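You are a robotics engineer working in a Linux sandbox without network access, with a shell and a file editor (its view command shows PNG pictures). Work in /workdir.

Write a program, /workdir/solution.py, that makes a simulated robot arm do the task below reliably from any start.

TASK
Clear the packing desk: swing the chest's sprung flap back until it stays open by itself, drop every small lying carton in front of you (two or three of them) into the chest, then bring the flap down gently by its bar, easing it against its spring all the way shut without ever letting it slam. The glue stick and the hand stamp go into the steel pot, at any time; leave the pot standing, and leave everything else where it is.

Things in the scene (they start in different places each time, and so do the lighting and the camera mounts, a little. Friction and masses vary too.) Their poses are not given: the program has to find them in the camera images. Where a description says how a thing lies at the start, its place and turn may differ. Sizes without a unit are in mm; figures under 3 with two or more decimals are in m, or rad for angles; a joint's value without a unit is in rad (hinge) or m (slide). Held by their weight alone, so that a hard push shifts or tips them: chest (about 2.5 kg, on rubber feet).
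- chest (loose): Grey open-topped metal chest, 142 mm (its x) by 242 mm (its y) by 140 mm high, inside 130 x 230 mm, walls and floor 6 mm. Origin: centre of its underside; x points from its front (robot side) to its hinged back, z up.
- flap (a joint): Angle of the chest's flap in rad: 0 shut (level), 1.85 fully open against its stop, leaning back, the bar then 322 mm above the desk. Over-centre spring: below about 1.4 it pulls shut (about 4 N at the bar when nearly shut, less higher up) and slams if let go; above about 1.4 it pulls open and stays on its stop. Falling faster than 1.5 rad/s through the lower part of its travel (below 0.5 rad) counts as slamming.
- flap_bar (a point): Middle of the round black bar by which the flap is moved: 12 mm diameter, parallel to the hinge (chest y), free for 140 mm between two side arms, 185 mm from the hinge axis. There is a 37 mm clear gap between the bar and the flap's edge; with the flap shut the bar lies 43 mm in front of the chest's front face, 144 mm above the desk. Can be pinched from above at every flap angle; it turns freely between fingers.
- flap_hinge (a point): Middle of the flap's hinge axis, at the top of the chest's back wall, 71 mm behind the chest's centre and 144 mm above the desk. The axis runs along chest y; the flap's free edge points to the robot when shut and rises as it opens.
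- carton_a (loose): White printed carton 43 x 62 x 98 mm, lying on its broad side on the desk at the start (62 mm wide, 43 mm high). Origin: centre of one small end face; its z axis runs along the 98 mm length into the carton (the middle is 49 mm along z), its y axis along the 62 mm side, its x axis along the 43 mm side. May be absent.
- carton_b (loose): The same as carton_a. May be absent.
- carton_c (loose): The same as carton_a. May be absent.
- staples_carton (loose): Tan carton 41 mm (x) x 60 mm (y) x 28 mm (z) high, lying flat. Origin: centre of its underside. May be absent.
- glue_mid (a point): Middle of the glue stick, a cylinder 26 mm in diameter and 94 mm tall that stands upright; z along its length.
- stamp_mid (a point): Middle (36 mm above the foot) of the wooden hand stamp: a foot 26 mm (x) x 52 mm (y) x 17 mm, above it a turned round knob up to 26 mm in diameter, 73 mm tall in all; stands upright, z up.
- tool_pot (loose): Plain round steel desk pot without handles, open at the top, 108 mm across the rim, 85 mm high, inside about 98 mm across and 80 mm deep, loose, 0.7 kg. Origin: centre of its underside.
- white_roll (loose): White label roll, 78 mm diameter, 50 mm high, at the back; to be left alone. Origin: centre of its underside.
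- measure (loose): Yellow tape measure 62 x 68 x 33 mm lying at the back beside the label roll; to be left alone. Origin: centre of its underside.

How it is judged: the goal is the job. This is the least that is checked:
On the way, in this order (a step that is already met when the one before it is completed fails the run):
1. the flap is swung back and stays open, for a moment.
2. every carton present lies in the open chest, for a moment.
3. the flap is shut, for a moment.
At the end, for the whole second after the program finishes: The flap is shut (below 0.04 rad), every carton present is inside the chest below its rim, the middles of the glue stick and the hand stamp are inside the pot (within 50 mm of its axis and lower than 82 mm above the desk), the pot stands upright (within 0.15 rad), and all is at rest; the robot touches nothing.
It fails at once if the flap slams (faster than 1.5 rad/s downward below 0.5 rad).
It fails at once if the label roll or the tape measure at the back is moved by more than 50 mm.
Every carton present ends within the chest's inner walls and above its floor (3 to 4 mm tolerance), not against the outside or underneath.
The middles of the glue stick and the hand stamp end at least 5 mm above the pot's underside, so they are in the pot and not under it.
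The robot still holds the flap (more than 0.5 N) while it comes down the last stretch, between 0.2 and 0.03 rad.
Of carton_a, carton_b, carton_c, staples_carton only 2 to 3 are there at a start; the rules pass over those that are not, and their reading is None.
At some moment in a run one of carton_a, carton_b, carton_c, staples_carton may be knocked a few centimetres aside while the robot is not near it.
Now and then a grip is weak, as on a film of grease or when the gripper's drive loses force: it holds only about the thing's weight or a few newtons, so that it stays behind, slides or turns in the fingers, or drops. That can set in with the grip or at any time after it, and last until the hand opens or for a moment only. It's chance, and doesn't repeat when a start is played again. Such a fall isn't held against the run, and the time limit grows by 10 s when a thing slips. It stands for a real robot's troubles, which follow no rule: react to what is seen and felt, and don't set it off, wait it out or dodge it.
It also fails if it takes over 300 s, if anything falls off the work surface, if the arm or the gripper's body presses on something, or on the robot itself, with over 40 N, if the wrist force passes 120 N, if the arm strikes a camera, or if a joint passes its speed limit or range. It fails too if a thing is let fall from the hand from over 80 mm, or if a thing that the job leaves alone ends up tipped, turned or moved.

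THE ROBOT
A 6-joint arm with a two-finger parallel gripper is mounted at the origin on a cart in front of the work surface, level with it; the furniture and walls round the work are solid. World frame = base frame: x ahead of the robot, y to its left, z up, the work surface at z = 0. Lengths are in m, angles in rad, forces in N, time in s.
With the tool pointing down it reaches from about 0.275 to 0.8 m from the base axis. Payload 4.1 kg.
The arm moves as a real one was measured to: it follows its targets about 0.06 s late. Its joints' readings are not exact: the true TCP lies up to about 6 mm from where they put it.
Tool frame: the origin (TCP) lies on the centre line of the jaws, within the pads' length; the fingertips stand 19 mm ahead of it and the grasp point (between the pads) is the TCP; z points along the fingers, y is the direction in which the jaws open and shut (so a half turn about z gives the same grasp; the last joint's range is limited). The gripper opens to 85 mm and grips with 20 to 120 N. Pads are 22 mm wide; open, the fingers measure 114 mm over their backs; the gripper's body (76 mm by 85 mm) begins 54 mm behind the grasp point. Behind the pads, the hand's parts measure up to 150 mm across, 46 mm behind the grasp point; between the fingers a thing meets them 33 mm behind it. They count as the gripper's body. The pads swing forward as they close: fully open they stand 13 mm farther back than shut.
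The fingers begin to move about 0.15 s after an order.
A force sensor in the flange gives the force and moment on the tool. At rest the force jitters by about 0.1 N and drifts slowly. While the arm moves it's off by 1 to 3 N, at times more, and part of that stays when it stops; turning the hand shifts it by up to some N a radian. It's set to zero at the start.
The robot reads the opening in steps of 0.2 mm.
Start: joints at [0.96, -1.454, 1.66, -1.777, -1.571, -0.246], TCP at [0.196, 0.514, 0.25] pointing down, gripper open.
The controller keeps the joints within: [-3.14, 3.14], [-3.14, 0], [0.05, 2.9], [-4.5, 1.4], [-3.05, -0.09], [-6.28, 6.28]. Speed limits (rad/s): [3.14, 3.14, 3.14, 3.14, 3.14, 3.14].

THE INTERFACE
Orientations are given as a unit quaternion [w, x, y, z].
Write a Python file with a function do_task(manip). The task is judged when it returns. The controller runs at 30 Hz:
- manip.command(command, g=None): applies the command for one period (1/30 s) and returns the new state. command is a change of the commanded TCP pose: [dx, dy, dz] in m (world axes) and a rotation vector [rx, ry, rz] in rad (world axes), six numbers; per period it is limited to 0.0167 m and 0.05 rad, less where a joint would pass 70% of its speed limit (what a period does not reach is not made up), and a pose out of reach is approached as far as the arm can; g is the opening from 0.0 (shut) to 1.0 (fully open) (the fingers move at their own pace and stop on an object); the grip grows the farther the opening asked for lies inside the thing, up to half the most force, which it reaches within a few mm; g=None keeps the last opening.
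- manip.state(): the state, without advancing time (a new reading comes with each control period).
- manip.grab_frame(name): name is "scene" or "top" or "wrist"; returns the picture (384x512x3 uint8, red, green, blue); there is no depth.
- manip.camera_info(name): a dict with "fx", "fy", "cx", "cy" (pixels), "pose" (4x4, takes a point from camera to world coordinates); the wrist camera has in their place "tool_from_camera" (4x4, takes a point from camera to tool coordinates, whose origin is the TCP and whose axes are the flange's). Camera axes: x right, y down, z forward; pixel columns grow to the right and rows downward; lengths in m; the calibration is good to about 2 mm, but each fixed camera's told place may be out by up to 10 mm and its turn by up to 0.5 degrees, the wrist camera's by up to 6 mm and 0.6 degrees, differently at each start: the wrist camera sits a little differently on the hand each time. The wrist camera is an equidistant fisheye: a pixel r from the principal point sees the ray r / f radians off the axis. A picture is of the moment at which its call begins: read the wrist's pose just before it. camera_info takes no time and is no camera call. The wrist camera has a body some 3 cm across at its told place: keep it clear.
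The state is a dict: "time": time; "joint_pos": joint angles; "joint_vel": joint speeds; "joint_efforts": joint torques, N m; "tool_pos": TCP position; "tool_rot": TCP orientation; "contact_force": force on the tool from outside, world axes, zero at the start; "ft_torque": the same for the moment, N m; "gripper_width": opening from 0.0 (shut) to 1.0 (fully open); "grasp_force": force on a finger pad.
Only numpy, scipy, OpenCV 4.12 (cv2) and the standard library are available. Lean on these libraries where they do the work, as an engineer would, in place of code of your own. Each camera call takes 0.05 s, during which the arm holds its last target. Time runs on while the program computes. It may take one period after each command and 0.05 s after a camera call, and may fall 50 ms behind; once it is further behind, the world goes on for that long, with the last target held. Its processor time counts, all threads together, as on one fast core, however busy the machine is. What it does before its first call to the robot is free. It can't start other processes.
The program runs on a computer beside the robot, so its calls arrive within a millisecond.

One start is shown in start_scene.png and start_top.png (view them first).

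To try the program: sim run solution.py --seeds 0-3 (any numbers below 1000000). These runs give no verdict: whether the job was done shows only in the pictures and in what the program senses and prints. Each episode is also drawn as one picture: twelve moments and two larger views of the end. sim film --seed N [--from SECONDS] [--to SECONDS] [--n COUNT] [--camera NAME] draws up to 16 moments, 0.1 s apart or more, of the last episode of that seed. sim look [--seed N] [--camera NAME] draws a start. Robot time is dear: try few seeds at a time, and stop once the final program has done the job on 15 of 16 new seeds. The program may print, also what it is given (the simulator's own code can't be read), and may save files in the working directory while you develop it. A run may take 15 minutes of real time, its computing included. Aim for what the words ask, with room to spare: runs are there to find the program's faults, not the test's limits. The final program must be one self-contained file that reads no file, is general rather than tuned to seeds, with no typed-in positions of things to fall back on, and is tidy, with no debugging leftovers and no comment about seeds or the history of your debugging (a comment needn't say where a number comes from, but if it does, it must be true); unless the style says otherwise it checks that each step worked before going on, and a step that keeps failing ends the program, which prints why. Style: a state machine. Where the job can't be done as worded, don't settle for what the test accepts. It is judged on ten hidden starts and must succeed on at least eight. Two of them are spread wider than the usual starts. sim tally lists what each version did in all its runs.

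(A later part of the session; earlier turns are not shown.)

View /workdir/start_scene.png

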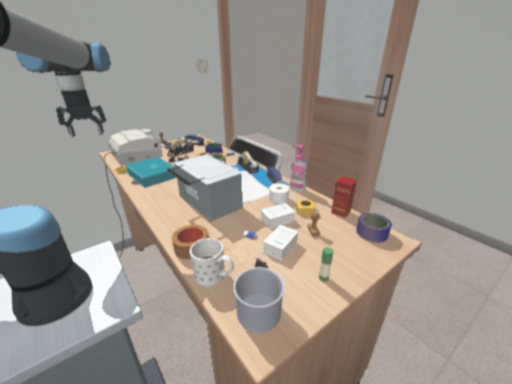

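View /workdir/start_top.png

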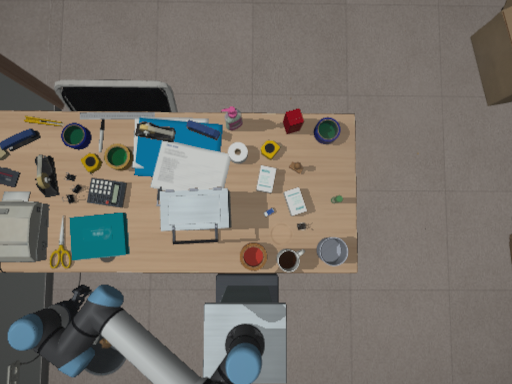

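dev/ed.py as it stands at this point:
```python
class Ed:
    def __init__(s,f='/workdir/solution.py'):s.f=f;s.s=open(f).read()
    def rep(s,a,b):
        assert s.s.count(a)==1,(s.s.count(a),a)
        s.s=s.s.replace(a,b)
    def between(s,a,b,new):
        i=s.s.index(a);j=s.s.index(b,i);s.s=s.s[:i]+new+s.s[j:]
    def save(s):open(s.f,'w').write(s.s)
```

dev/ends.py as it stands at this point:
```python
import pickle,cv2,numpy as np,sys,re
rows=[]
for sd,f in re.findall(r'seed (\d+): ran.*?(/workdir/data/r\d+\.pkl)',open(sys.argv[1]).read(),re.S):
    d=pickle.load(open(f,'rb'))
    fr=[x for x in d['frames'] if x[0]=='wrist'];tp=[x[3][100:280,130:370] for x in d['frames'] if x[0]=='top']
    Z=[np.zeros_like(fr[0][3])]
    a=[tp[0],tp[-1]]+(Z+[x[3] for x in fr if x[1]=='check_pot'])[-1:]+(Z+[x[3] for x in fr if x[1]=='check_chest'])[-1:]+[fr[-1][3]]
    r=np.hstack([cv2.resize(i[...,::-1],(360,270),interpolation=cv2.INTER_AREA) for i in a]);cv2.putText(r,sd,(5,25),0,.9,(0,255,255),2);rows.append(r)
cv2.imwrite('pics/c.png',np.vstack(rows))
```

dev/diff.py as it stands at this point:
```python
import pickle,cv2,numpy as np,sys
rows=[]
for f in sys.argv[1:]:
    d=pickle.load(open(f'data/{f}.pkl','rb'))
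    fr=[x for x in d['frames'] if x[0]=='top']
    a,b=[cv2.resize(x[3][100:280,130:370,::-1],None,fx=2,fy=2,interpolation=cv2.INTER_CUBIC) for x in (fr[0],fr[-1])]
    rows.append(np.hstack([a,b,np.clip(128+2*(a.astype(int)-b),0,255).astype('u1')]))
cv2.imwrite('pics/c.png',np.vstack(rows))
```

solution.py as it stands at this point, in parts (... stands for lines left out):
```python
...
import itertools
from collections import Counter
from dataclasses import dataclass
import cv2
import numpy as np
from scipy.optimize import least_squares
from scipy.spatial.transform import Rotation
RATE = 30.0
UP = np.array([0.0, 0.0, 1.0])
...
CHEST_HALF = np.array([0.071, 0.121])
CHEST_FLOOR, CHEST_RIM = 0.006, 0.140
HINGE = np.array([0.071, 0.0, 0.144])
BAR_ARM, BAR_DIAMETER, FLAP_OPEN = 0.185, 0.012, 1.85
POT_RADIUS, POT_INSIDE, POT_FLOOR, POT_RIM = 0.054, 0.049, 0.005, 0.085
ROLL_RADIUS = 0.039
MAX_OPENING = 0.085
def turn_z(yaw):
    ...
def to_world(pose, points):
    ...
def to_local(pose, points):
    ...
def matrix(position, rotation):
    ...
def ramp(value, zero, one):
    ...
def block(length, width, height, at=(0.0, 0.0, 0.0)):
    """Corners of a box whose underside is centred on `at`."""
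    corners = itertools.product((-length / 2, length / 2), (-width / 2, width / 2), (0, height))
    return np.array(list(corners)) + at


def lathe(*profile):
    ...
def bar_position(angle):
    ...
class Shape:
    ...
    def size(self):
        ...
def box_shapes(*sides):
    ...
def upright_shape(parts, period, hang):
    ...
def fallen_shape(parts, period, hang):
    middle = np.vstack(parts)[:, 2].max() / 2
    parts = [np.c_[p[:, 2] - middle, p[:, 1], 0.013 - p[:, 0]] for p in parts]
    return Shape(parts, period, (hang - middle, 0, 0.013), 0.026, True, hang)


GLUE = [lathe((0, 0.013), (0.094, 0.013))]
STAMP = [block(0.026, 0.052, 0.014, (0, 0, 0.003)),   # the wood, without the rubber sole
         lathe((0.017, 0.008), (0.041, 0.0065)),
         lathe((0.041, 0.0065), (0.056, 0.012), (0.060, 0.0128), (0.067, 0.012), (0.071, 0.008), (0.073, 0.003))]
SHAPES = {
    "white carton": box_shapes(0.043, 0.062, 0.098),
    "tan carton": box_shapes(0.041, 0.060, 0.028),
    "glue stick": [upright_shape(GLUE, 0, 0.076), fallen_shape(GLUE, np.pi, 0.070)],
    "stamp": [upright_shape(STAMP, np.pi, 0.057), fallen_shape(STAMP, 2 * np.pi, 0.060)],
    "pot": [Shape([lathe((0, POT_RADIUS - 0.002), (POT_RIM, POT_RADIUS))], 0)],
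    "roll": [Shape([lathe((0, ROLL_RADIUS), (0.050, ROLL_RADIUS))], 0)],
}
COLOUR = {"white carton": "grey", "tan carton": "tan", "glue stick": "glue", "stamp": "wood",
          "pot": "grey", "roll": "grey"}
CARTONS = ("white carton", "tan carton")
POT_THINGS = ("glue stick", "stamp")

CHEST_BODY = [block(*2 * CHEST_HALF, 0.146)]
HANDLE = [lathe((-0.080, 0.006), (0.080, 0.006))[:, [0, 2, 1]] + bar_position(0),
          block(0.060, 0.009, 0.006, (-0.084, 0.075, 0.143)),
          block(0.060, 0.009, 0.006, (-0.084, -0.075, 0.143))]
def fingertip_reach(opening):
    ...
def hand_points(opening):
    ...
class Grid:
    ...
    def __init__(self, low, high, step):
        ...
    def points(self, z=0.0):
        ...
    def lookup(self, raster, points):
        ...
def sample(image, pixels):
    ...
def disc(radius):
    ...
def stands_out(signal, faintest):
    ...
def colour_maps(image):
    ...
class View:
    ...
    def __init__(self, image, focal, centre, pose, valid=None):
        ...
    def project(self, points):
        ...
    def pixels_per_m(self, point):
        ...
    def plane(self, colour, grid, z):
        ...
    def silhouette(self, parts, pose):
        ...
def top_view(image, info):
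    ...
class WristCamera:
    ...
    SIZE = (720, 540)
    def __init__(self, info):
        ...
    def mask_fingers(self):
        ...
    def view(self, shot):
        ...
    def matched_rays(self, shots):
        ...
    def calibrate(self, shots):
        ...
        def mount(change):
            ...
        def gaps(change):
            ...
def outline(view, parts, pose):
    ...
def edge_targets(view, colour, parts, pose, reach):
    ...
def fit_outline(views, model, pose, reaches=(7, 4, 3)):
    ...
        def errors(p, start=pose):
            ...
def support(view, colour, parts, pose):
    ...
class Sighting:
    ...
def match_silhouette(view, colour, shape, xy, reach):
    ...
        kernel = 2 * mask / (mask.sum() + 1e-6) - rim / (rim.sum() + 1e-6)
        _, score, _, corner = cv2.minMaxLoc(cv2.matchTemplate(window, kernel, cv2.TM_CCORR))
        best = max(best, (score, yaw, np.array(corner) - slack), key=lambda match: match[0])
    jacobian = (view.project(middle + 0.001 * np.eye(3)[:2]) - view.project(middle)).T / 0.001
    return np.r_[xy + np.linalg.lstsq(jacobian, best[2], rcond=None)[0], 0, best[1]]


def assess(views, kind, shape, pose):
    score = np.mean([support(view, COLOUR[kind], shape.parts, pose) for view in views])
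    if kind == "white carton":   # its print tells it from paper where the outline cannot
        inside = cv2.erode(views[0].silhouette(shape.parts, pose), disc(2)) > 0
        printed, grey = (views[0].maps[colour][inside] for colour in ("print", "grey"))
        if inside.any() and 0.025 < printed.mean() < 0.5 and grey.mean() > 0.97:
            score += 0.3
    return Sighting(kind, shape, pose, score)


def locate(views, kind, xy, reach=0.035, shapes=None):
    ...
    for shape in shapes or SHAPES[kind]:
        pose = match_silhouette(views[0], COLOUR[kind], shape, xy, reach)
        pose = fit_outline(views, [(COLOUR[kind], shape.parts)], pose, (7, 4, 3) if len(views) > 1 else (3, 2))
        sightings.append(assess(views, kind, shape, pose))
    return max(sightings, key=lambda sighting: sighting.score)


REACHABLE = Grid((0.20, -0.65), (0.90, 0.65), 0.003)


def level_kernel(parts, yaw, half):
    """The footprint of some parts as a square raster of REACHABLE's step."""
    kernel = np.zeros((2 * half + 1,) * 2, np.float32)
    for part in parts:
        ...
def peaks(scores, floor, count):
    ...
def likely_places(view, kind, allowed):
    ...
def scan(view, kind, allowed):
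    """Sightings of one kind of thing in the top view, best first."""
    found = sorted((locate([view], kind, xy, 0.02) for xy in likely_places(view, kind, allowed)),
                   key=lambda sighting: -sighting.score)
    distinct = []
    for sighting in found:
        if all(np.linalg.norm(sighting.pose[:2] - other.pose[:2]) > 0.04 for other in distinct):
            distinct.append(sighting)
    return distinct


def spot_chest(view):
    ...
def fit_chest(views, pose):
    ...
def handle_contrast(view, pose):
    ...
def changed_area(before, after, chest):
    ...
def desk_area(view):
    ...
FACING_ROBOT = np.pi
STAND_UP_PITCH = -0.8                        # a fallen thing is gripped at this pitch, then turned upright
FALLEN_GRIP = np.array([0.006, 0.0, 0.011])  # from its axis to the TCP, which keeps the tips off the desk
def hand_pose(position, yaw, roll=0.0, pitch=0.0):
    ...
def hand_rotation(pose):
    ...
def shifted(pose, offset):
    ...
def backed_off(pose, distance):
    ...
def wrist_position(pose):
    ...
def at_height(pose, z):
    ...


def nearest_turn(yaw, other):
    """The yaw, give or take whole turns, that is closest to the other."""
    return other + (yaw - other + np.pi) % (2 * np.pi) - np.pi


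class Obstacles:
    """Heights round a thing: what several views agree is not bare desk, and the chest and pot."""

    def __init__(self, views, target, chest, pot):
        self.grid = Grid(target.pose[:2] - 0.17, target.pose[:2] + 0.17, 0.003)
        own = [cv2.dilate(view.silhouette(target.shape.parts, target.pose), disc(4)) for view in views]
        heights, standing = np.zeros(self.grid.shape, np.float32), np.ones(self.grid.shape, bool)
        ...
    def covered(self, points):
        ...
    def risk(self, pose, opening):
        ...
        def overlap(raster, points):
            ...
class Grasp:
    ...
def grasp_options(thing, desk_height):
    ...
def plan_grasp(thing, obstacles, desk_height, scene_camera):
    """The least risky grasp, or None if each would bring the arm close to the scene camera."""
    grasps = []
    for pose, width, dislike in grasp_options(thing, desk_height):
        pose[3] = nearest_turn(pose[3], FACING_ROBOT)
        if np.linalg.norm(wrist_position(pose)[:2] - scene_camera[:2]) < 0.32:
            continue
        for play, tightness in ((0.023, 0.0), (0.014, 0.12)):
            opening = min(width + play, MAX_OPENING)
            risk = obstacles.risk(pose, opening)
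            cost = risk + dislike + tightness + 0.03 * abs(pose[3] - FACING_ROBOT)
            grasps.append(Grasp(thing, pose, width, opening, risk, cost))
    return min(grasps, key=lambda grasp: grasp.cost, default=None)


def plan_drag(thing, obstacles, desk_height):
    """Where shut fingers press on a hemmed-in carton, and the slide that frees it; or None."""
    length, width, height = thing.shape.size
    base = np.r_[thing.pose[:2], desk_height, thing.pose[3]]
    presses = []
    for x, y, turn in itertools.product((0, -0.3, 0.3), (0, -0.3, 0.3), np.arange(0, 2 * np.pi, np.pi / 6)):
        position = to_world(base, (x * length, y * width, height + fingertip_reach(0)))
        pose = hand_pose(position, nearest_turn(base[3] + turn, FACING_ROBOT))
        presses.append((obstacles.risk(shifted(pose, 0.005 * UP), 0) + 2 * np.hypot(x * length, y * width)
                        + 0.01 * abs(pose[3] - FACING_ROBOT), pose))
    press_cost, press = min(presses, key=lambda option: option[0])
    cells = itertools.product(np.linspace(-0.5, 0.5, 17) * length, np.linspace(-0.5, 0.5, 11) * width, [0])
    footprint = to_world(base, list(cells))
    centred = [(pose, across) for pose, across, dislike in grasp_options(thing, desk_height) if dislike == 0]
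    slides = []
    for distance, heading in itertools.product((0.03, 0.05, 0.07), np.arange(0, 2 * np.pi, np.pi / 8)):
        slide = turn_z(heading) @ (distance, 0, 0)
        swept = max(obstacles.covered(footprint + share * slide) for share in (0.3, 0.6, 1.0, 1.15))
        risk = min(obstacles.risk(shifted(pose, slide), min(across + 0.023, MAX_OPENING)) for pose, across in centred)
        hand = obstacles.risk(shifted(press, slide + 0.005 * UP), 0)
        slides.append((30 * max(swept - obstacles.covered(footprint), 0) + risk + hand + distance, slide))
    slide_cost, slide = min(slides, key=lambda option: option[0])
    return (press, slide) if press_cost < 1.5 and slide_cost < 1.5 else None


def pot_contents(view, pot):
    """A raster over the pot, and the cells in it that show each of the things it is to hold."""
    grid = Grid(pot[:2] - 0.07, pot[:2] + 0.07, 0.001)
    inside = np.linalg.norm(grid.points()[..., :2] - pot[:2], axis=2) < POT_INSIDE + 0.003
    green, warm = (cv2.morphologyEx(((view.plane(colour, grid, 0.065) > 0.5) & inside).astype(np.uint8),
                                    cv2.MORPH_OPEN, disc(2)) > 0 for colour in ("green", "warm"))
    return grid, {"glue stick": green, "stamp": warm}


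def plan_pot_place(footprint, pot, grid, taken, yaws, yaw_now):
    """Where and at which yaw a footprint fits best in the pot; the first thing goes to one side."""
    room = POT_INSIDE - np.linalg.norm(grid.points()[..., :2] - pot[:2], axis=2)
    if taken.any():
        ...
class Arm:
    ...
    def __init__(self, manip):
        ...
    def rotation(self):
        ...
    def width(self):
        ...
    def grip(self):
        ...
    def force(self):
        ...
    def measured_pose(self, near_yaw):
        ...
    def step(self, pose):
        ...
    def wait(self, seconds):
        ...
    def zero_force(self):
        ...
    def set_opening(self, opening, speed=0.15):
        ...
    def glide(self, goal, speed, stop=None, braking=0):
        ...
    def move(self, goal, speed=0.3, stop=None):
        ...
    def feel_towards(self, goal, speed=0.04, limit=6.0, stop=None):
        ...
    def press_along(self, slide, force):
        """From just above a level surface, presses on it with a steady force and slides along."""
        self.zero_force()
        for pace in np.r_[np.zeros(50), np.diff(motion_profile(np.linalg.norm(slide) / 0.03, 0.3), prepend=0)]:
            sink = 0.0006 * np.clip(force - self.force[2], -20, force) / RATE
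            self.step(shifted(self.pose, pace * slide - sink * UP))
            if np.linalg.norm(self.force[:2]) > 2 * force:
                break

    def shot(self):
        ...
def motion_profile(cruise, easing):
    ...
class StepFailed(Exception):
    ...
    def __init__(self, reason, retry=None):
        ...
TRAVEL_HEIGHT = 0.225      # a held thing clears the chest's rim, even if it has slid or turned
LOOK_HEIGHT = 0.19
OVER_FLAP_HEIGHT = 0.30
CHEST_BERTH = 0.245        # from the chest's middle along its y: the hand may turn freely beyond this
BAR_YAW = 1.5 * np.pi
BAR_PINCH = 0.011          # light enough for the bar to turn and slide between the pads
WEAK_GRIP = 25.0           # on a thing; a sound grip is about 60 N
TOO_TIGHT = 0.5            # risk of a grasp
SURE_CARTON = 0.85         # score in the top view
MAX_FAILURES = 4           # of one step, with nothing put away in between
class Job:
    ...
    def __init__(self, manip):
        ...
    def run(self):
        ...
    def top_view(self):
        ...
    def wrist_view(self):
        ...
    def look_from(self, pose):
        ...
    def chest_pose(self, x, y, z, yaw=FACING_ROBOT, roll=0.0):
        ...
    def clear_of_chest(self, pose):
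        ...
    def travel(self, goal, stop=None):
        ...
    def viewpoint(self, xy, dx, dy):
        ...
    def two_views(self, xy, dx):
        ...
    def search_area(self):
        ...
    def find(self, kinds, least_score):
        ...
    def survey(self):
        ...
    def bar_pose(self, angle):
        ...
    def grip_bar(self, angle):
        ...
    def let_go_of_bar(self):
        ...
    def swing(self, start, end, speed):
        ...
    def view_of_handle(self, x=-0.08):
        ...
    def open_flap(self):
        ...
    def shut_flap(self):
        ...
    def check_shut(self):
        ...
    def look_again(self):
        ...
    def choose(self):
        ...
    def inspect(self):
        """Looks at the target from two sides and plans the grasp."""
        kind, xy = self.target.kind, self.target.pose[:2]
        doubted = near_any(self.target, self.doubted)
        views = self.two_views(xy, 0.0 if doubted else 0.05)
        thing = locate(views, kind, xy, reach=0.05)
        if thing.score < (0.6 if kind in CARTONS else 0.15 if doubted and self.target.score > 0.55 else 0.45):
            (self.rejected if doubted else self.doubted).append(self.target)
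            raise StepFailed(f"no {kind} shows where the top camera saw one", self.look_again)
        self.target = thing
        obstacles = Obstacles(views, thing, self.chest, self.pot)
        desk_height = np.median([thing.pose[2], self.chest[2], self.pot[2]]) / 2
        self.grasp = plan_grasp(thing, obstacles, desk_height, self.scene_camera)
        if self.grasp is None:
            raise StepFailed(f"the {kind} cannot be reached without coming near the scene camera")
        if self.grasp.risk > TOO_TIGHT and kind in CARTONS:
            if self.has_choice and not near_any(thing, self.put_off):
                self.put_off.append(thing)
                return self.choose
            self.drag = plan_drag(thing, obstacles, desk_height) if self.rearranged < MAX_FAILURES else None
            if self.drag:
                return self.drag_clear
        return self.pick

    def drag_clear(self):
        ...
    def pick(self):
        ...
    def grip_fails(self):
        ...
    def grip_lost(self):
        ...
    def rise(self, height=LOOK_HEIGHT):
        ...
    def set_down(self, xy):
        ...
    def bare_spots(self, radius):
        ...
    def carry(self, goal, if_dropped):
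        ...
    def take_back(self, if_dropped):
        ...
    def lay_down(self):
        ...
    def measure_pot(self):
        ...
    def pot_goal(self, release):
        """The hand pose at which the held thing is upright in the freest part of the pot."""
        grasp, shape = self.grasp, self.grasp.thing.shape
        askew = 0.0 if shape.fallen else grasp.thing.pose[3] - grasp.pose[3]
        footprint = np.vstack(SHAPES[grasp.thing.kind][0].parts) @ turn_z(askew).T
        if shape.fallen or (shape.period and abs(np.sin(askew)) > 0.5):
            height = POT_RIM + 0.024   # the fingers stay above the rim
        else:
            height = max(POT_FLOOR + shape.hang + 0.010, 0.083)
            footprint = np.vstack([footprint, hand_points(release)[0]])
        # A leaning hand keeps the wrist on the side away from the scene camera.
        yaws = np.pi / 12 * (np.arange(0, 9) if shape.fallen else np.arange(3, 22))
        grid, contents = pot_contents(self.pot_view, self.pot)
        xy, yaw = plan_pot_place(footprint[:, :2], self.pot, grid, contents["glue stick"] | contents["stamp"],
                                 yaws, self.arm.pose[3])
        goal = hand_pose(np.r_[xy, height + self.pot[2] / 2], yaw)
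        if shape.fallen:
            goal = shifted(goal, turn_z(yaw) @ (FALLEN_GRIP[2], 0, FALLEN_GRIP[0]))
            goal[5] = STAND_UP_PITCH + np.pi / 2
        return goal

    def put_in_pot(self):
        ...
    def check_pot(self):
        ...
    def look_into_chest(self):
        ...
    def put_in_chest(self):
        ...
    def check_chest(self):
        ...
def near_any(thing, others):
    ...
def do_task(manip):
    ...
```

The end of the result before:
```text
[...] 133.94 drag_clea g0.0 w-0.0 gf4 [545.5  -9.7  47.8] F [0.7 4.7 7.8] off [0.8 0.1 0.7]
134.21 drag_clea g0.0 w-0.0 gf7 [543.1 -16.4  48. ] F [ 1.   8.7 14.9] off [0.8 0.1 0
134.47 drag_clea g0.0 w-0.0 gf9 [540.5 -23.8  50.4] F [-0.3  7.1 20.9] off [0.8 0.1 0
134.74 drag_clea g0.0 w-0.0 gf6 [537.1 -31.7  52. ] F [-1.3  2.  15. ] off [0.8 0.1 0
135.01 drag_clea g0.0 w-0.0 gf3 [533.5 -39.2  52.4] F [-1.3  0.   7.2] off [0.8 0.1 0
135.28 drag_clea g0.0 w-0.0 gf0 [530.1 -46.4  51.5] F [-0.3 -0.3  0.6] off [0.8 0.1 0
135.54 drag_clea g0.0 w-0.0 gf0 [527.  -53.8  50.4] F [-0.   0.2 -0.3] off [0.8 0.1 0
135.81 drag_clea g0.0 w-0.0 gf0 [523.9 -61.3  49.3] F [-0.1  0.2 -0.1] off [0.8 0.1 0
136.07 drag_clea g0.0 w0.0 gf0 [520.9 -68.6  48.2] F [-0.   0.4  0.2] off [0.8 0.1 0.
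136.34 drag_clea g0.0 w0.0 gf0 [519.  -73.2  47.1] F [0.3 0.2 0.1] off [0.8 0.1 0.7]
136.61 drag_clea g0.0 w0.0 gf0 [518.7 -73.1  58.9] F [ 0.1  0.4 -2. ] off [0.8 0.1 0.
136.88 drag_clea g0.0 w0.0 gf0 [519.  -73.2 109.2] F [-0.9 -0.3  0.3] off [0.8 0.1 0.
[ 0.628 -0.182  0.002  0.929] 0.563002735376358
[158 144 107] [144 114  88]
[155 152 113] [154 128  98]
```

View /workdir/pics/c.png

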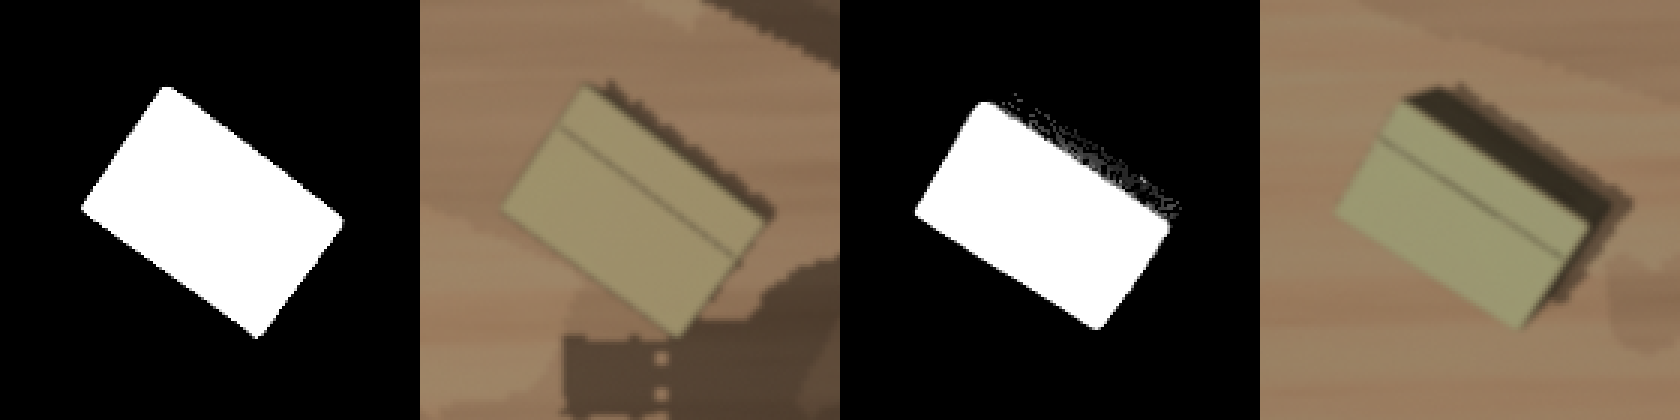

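```bash
cd /workdir; python3 - <<'E'
import sys;sys.path.insert(0,'dev')
from ed import Ed
e=Ed();rep,between=e.rep,e.between
between('def assess(','REACHABLE = ','''def assess(views, kind, parts, pose):
    score = np.mean([support(view, COLOUR[kind], parts, pose) for view in views])
    if kind == "white carton":   # its print tells it from paper where the outline cannot
        inside = cv2.erode(views[0].silhouette(parts, pose), disc(2)) > 0
        printed, grey = (views[0].maps[colour][inside] for colour in ("print", "grey"))
        if inside.any() and 0.025 < printed.mean() < 0.5 and grey.mean() > 0.97:
            score += 0.3
    return score


def locate(views, kind, xy, reach=0.035, shapes=None, close=True):
    """The resting shape and pose near xy that explain the views best."""
    sightings = []
    for shape in shapes or SHAPES[kind]:
        start = match_silhouette(views[0], COLOUR[kind], shape, xy, reach)
        models = [shape.parts]
        if close and kind in CARTONS:   # glare can wash the colour out of all but its top
            models.append([shape.parts[0][1::2]])
        for parts in models:
            pose = fit_outline(views, [(COLOUR[kind], parts)], start, (7, 4, 3) if close else (3, 2))
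            sightings.append(Sighting(kind, shape, pose, assess(views, kind, parts, pose)))
    return max(sightings, key=lambda sighting: sighting.score)


''')
rep("locate([view], kind, xy, 0.02)","locate([view], kind, xy, 0.02, close=False)")
rep('''"""Corners of a box whose underside is centred on `at`."""''','''"""Corners, lower and upper by turns, of a box whose underside is centred on `at`."""''')
rep('''        if thing.score < (0.6 if kind in CARTONS else 0.15 if doubted and self.target.score > 0.55 else 0.45):
''','''        sure = self.target.score >= (SURE_CARTON if kind in CARTONS else 0.55)
        if thing.score < (0.2 if doubted and sure else 0.55 if kind in CARTONS else 0.45):
''')
rep('''class Obstacles:''','''def reachable_yaw(yaw, xy):
    """The yaw, give or take whole turns, that keeps the last joint well within its range at xy."""
    return nearest_turn(yaw, np.arctan2(xy[1], xy[0]) + 2.3)


class Obstacles:''')
rep("pose[3] = nearest_turn(pose[3], FACING_ROBOT)","pose[3] = reachable_yaw(pose[3], pose[:2])")
rep("yaws = np.pi / 12 * (np.arange(0, 9) if shape.fallen else np.arange(3, 22))","yaws = reachable_yaw(np.pi / 12 * np.arange(9 if shape.fallen else 24), self.pot)")
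between("    presses = []\n","def pot_contents",'''    presses = []
    for point in itertools.product((0, -0.3 * length, 0.3 * length), (0, -0.3 * width, 0.3 * width)):
        options = []
        for turn, pitch in itertools.product(np.arange(0, 2 * np.pi, np.pi / 6), (0.0, 0.35)):
            pose = hand_pose(to_world(base, (*point, height)), reachable_yaw(base[3] + turn, base), pitch=pitch)
            pose = shifted(pose, -hand_rotation(pose).apply((0.011 * (pitch > 0), 0, fingertip_reach(0))))
            cost = obstacles.risk(shifted(pose, 0.005 * UP), 0) + np.hypot(*point) + 0.2 * pitch
            options.append((cost + 0.01 * abs(pose[3] - FACING_ROBOT), pose, np.array(point)))
        presses.append(min(options, key=lambda option: option[0]))

    cells = itertools.product(np.linspace(-0.5, 0.5, 17) * length, np.linspace(-0.5, 0.5, 11) * width, [0])
    footprint = to_world(base, list(cells))
    centred = [(pose, across) for pose, across, dislike in grasp_options(thing, desk_height) if dislike < 0.09]
    best = (1.5, None)
    for distance, heading in itertools.product((0.03, 0.05, 0.07), np.arange(0, 2 * np.pi, np.pi / 8)):
        way = turn_z(heading)[:2, 0]
        slide = turn_z(base[3] + heading) @ (distance, 0, 0)
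        swept = max(obstacles.covered(footprint + share * slide) for share in (0.3, 0.6, 1.0, 1.15))
        slide_cost = 30 * max(swept - obstacles.covered(footprint), 0) + distance
        if slide_cost > best[0]:
            continue
        slide_cost += min(obstacles.risk(shifted(pose, slide), min(across + 0.023, MAX_OPENING))
                          for pose, across in centred)
        for press_cost, press, point in presses:
            # Pressed too near its leading edge, the carton would tip instead of sliding.
            tipping = max(0, *(0.7 * height * abs(way) + point * np.sign(way) - (length / 2, width / 2)))
            cost = slide_cost + press_cost + 60 * tipping
            if cost < best[0]:
                cost += obstacles.risk(shifted(press, slide + 0.005 * UP), 0)
                best = min(best, (cost, (press, slide)), key=lambda option: option[0])
    return best[1]


''')
rep('''            if np.linalg.norm(self.force[:2]) > 2 * force:''','''            if np.linalg.norm(self.force) > 2.5 * force:''')
e.save()
E
cat > dev/replay.py <<'E'
import pickle,numpy as np,cv2,sys,time,re,glob;sys.path.insert(0,'/workdir')
import solution as S
from scipy.spatial.transform import Rotation as R
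np.set_printoptions(precision=4,suppress=True,linewidth=170)
def load(f):
    d=pickle.load(open(f'data/{f}.pkl','rb'));cam=S.WristCamera(d['info']['wrist']);cam.mount=d['mount']
    return d,lambda x:cam.view((S.matrix(x[2]['tool_pos'],R.from_quat(x[2]['tool_rot'],scalar_first=True)),x[3]))
def at(f,t,kind,xy):
    d,vw=load(f);fr=[x for x in d['frames'] if x[1]=='inspect' and x[2]['time']>t][:2];V=[vw(x) for x in fr[::-1]]
    t0=time.time();r=S.locate(V,kind,np.array(xy),.05);o=S.Obstacles(V,r,d['chest'],d['pot']);g=S.plan_grasp(r,o,0,np.array([.11,-.65]))
    print(f,kind,r.shape.size,r.pose,round(r.score,2),'risk',round(g.risk,2),round(time.time()-t0,2));t0=time.time();print('   drag',S.plan_drag(r,o,0),round(time.time()-t0,2))
if __name__=='__main__':
    at('r33138439',104,'tan carton',(.62,-.2));at('r36225412',98.8,'tan carton',(.70,-.11));at('r61371640',107.6,'tan carton',(.53,.01));at('r44409173',107,'white carton',(.475,.11));at('r61371640',85.8,'white carton',(.69,-.11));at('r10780273',89,'tan carton',(.63,0))
E
python3 dev/replay.py;  sim run dev/wrap.py --seeds 9,15,21,100 > log2.txt; grep -vE "fit_chest|cal True|[0-9] check_|drawn|printed| pick w|[0-9] put_in" log2.txt | cut -c1-170; python3 dev/ends.py log2.txt; sim tally | tail -2
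```

View /workdir/pics/c.png

```text
r33138439 tan carton [0.06  0.041 0.028] [ 0.6282 -0.1819  0.0023  0.9324] 0.93 risk 0.0 0.2
   drag (array([ 0.6282, -0.1819,  0.047 ,  3.0268,  0.    ,  0.    ]), array([0.0179, 0.0241, 0.    ])) 0.18
r36225412 tan carton [0.06  0.041 0.028] [ 0.7008 -0.1135 -0.0057  2.0724] 0.83 risk 0.02 0.21
   drag (array([ 0.7008, -0.1135,  0.047 ,  3.1196,  0.    ,  0.    ]), array([-0.0144,  0.0263,  0.    ])) 0.19
r61371640 tan carton [0.06  0.041 0.028] [ 0.5341  0.0094 -0.0009  2.6612] 0.85 risk 3.85 0.21
   drag (array([0.5282, 0.0023, 0.0496, 4.7556, 0.    , 0.35  ]), array([ 0.0321, -0.0383,  0.    ])) 0.22
r44409173 white carton [0.098 0.043 0.062] [ 0.4736  0.1115 -0.0016 -0.0938] 0.69 risk 3.39 0.25
   drag (array([0.4752, 0.1282, 0.0836, 4.6186, 0.    , 0.35  ]), array([-0.0385, -0.0319,  0.    ])) 0.19
r61371640 white carton [0.098 0.062 0.043] [ 0.6886 -0.1167  0.0033  2.2644] 1.28 risk 0.0 0.26
   drag (array([ 0.6886, -0.1167,  0.062 ,  3.3116,  0.    ,  0.    ]), array([-0.0265,  0.014 ,  0.    ])) 0.18
r10780273 tan carton [0.06  0.041 0.028] [ 0.6361  0.0053 -0.0004  3.0065] 0.83 risk 0.01 0.19
   drag (array([0.6361, 0.0053, 0.047 , 3.0065, 0.    , 0.    ]), array([-0.0297,  0.004 ,  0.    ])) 0.17
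seed 9: ran (179.9 s, 5.95 s of it while the program computed)
  peaks (forces smoothed over 0.04 s; joint_speed as a share of its limit): {'wrist_N': 16.32, 'joint_speed': 0.69}
    0.0 survey [0.5101 0.1594 0.0026 0.0851] pot [ 0.4694 -0.3032 -0.0002  0.017 ] roll [ 0.7493 -0.0029  0.0007  0.0067] n 3
    11.1 open_flap [0.0008 0.0001 0.0007]
    27.1 measure_pot [ 0.4621 -0.3     0.0049  0.2006]
    30.8 inspect glue stick [ 0.6377 -0.1877  0.004  -0.1295] sc 0.88 g [ 0.6377 -0.1877  0.078   3.5357  0.      0.    ] o 0.049 risk 0.00
    47.2 inspect stamp [ 0.5956 -0.3323  0.0048  1.7049] sc 0.86 g [ 0.5956 -0.3323  0.0594  1.7049  0.      0.    ] o 0.049 risk 0.00
    67.1 inspect white carton [ 0.4818 -0.1077  0.0029  0.3402] sc 1.29 g [ 0.4818 -0.1077  0.0304  3.4818  0.      0.    ] o 0.085 risk 0.00
       changed mm2 8798
    86.8 inspect white carton [ 0.6888 -0.1167  0.0032  2.2639] sc 1.29 g [ 0.6888 -0.1167  0.0306  2.2639  0.      0.    ] o 0.085 risk 0.00
       changed mm2 7976
    108.6 inspect tan carton [ 0.5343  0.0095 -0.0011  2.6603] sc 0.85 g [0.5309 0.0029 0.0263 4.2311 0.     0.    ] o 0.074 risk 3.85
       touch, left 0.01
    112.7 drag_clear (array([0.5284, 0.0024, 0.0509, 4.7547, 0.    , 0.35  ]), array([ 0.0321, -0.0383,  0.    ]))
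    123.1 inspect tan carton [ 0.5665 -0.0289 -0.001   2.7259] sc 0.81 g [ 0.5665 -0.0289  0.0263  4.2967  0.      0.    ] o 0.083 risk 0.00
    Step pick: the grip on the tan carton gave way as it was lifted; going on with inspect.
    136.2 inspect tan carton [ 0.5647 -0.0305  0.0026  2.7108] sc 0.83 g [ 0.5647 -0.0305  0.0263  4.2816  0.      0.    ] o 0.083 risk 0.00
       changed mm2 3380
    159.1 shut_flap [0.0008 0.0001 0.0007]
    Done: 3 cartons in the shut chest, glue stick and stamp in the pot.
       weak 224 113.0 155.2417
    /workdir/data/r30498863.pkl
seed 15: ran (161.62 s, 5.53 s of it while the program computed)
  peaks (forces smoothed over 0.04 s; joint_speed as a share of its limit): {'wrist_N': 14.38, 'joint_speed': 0.62}
    0.0 survey [ 0.4468  0.2675  0.0034 -0.1308] pot [ 0.4125 -0.3146 -0.0003 -0.0291] roll [0.7704 0.0211 0.0002 0.0075] n 3
    10.7 open_flap [0. 0. 0.]
    26.6 measure_pot [ 0.4145 -0.3147  0.0045  0.053 ]
    30.7 inspect glue stick [ 0.549  -0.296   0.0035 -0.1803] sc 0.92 g [ 0.549  -0.296   0.0778  3.2231  0.      0.    ] o 0.049 risk 0.00
    46.3 inspect stamp [ 0.6095 -0.2389  0.0049  0.6272] sc 0.89 g [ 0.6095 -0.2389  0.0592  3.7688  0.      0.    ] o 0.049 risk 0.02
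    63.3 inspect white carton [0.5472 0.0083 0.0046 0.0559] sc 1.28 g [0.5472 0.0083 0.0312 3.1975 0.     0.    ] o 0.085 risk 0.00
       changed mm2 6255
    84.8 inspect white carton [ 0.6676 -0.1126  0.0062  2.05  ] sc 1.27 g [ 0.6636 -0.1048  0.0312  2.05    0.      0.    ] o 0.085 risk 0.03
       changed mm2 7175
    107.0 inspect tan carton [ 0.6283 -0.1819  0.0023  0.9333] sc 0.94 g [ 0.6283 -0.1819  0.0267  4.0749  0.      0.    ] o 0.064 risk 0.00
    Step pick: the grip on the tan carton gave way as it was lifted; going on with inspect.
    120.3 inspect tan carton [ 0.6285 -0.182   0.0023  0.9263] sc 0.93 g [ 0.6285 -0.182   0.0267  4.0679  0.      0.    ] o 0.064 risk 0.00
       changed mm2 2734
    140.8 shut_flap [0. 0. 0.]
    Done: 3 cartons in the shut chest, glue stick and stamp in the pot.
       weak 53 116.6583 118.3917
    /workdir/data/r20818355.pkl
seed 21: ran (160.59 s, 5.34 s of it while the program computed)
  peaks (forces smoothed over 0.04 s; joint_speed as a share of its limit): {'wrist_N': 15.86, 'joint_speed': 0.64}
    0.0 survey [ 0.4477  0.2476  0.0011 -0.1167] pot [ 0.382  -0.3037 -0.     -0.0198] roll [ 0.7883  0.0397  0.0005 -0.003 ] n 3
    10.7 open_flap [ 0.0001 -0.      0.0001]
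    26.7 measure_pot [ 0.3769 -0.3074  0.0029 -0.0206]
    30.7 inspect glue stick [ 0.5008 -0.3592  0.0021 -0.1172] sc 0.94 g [ 0.5008 -0.3592  0.0771  2.5008  0.      0.    ] o 0.049 risk 0.00
       touch, left 0.0048
    Step pick: the grip on the glue stick gave way as it was lifted; going on with inspect.
    42.0 inspect glue stick [ 0.5008 -0.359   0.0021  0.0265] sc 0.95 g [ 0.5008 -0.359   0.0771  2.6445  0.      0.    ] o 0.049 risk 0.00
    58.2 inspect stamp [ 0.6147 -0.3255  0.0032  1.1802] sc 0.88 g [ 0.6147 -0.3255  0.0585  4.3218  0.      0.    ] o 0.049 risk 0.00
    76.0 inspect white carton [ 0.5351 -0.2184  0.0039  0.6353] sc 1.28 g [ 0.5351 -0.2184  0.0305  3.7769  0.      0.    ] o 0.085 risk 0.00
       changed mm2 5726
    97.0 inspect white carton [ 0.4915 -0.0434  0.0037  2.5657] sc 1.28 g [ 0.4915 -0.0434  0.0305  2.5657  0.      0.    ] o 0.085 risk 0.00
       changed mm2 10817
    117.9 inspect white carton [ 0.6926 -0.0355  0.0036  0.6154] sc 1.23 g [ 0.6926 -0.0355  0.0305  3.757   0.      0.    ] o 0.085 risk 0.01
       changed mm2 5421
    139.9 shut_flap [ 0.0001 -0.      0.0001]
    Done: 3 cartons in the shut chest, glue stick and stamp in the pot.
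       weak 9 38.5333 50.95
    /workdir/data/r15672132.pkl
seed 100: ran (131.02 s, 4.41 s of it while the program computed)
  peaks (forces smoothed over 0.04 s; joint_speed as a share of its limit): {'wrist_N': 15.48, 'joint_speed': 0.7}
    0.0 survey [ 0.4966  0.2098  0.0011 -0.1337] pot [ 0.3881 -0.3151 -0.0002 -0.0092] roll [0.7709 0.023  0.0008 0.0084] n 2
    10.8 open_flap [ 0.0001 -0.      0.0001]
    26.8 measure_pot [ 0.3946 -0.2941  0.0025 -0.0146]
    30.8 inspect glue stick [ 0.6043 -0.3567  0.002  -0.5821] sc 0.92 g [ 0.6043 -0.3567  0.077   2.5595  0.      0.    ] o 0.049 risk 0.00
    47.6 inspect stamp [ 0.4841 -0.2525  0.0021  0.6702] sc 0.89 g [ 0.4841 -0.2525  0.0581  3.8118  0.      0.    ] o 0.049 risk 0.02
    65.5 inspect white carton [ 0.6441 -0.0018  0.0022  0.8266] sc 1.25 g [ 0.6441 -0.0018  0.0301  3.9682  0.      0.    ] o 0.085 risk 0.04
       changed mm2 8412
    88.0 inspect white carton [0.5244 0.0007 0.0017 0.479 ] sc 1.29 g [ 0.5166 -0.0033  0.0299  3.6206  0.      0.    ] o 0.085 risk 0.00
       changed mm2 7985
    110.3 shut_flap [ 0.0001 -0.      0.0001]
    Done: 2 cartons in the shut chest, glue stick and stamp in the pot.
       weak 150 56.9583 61.925
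    /workdir/data/r90371565.pkl
4 run
version 8, dev/wrap.py: 10 runs, on seeds 9,14-15,20-22,100; peak wrist force 22 N, highest fall 29 mm, largest shift of a thing to be left alone 0 mm
The program as it stands hasn't run.
```

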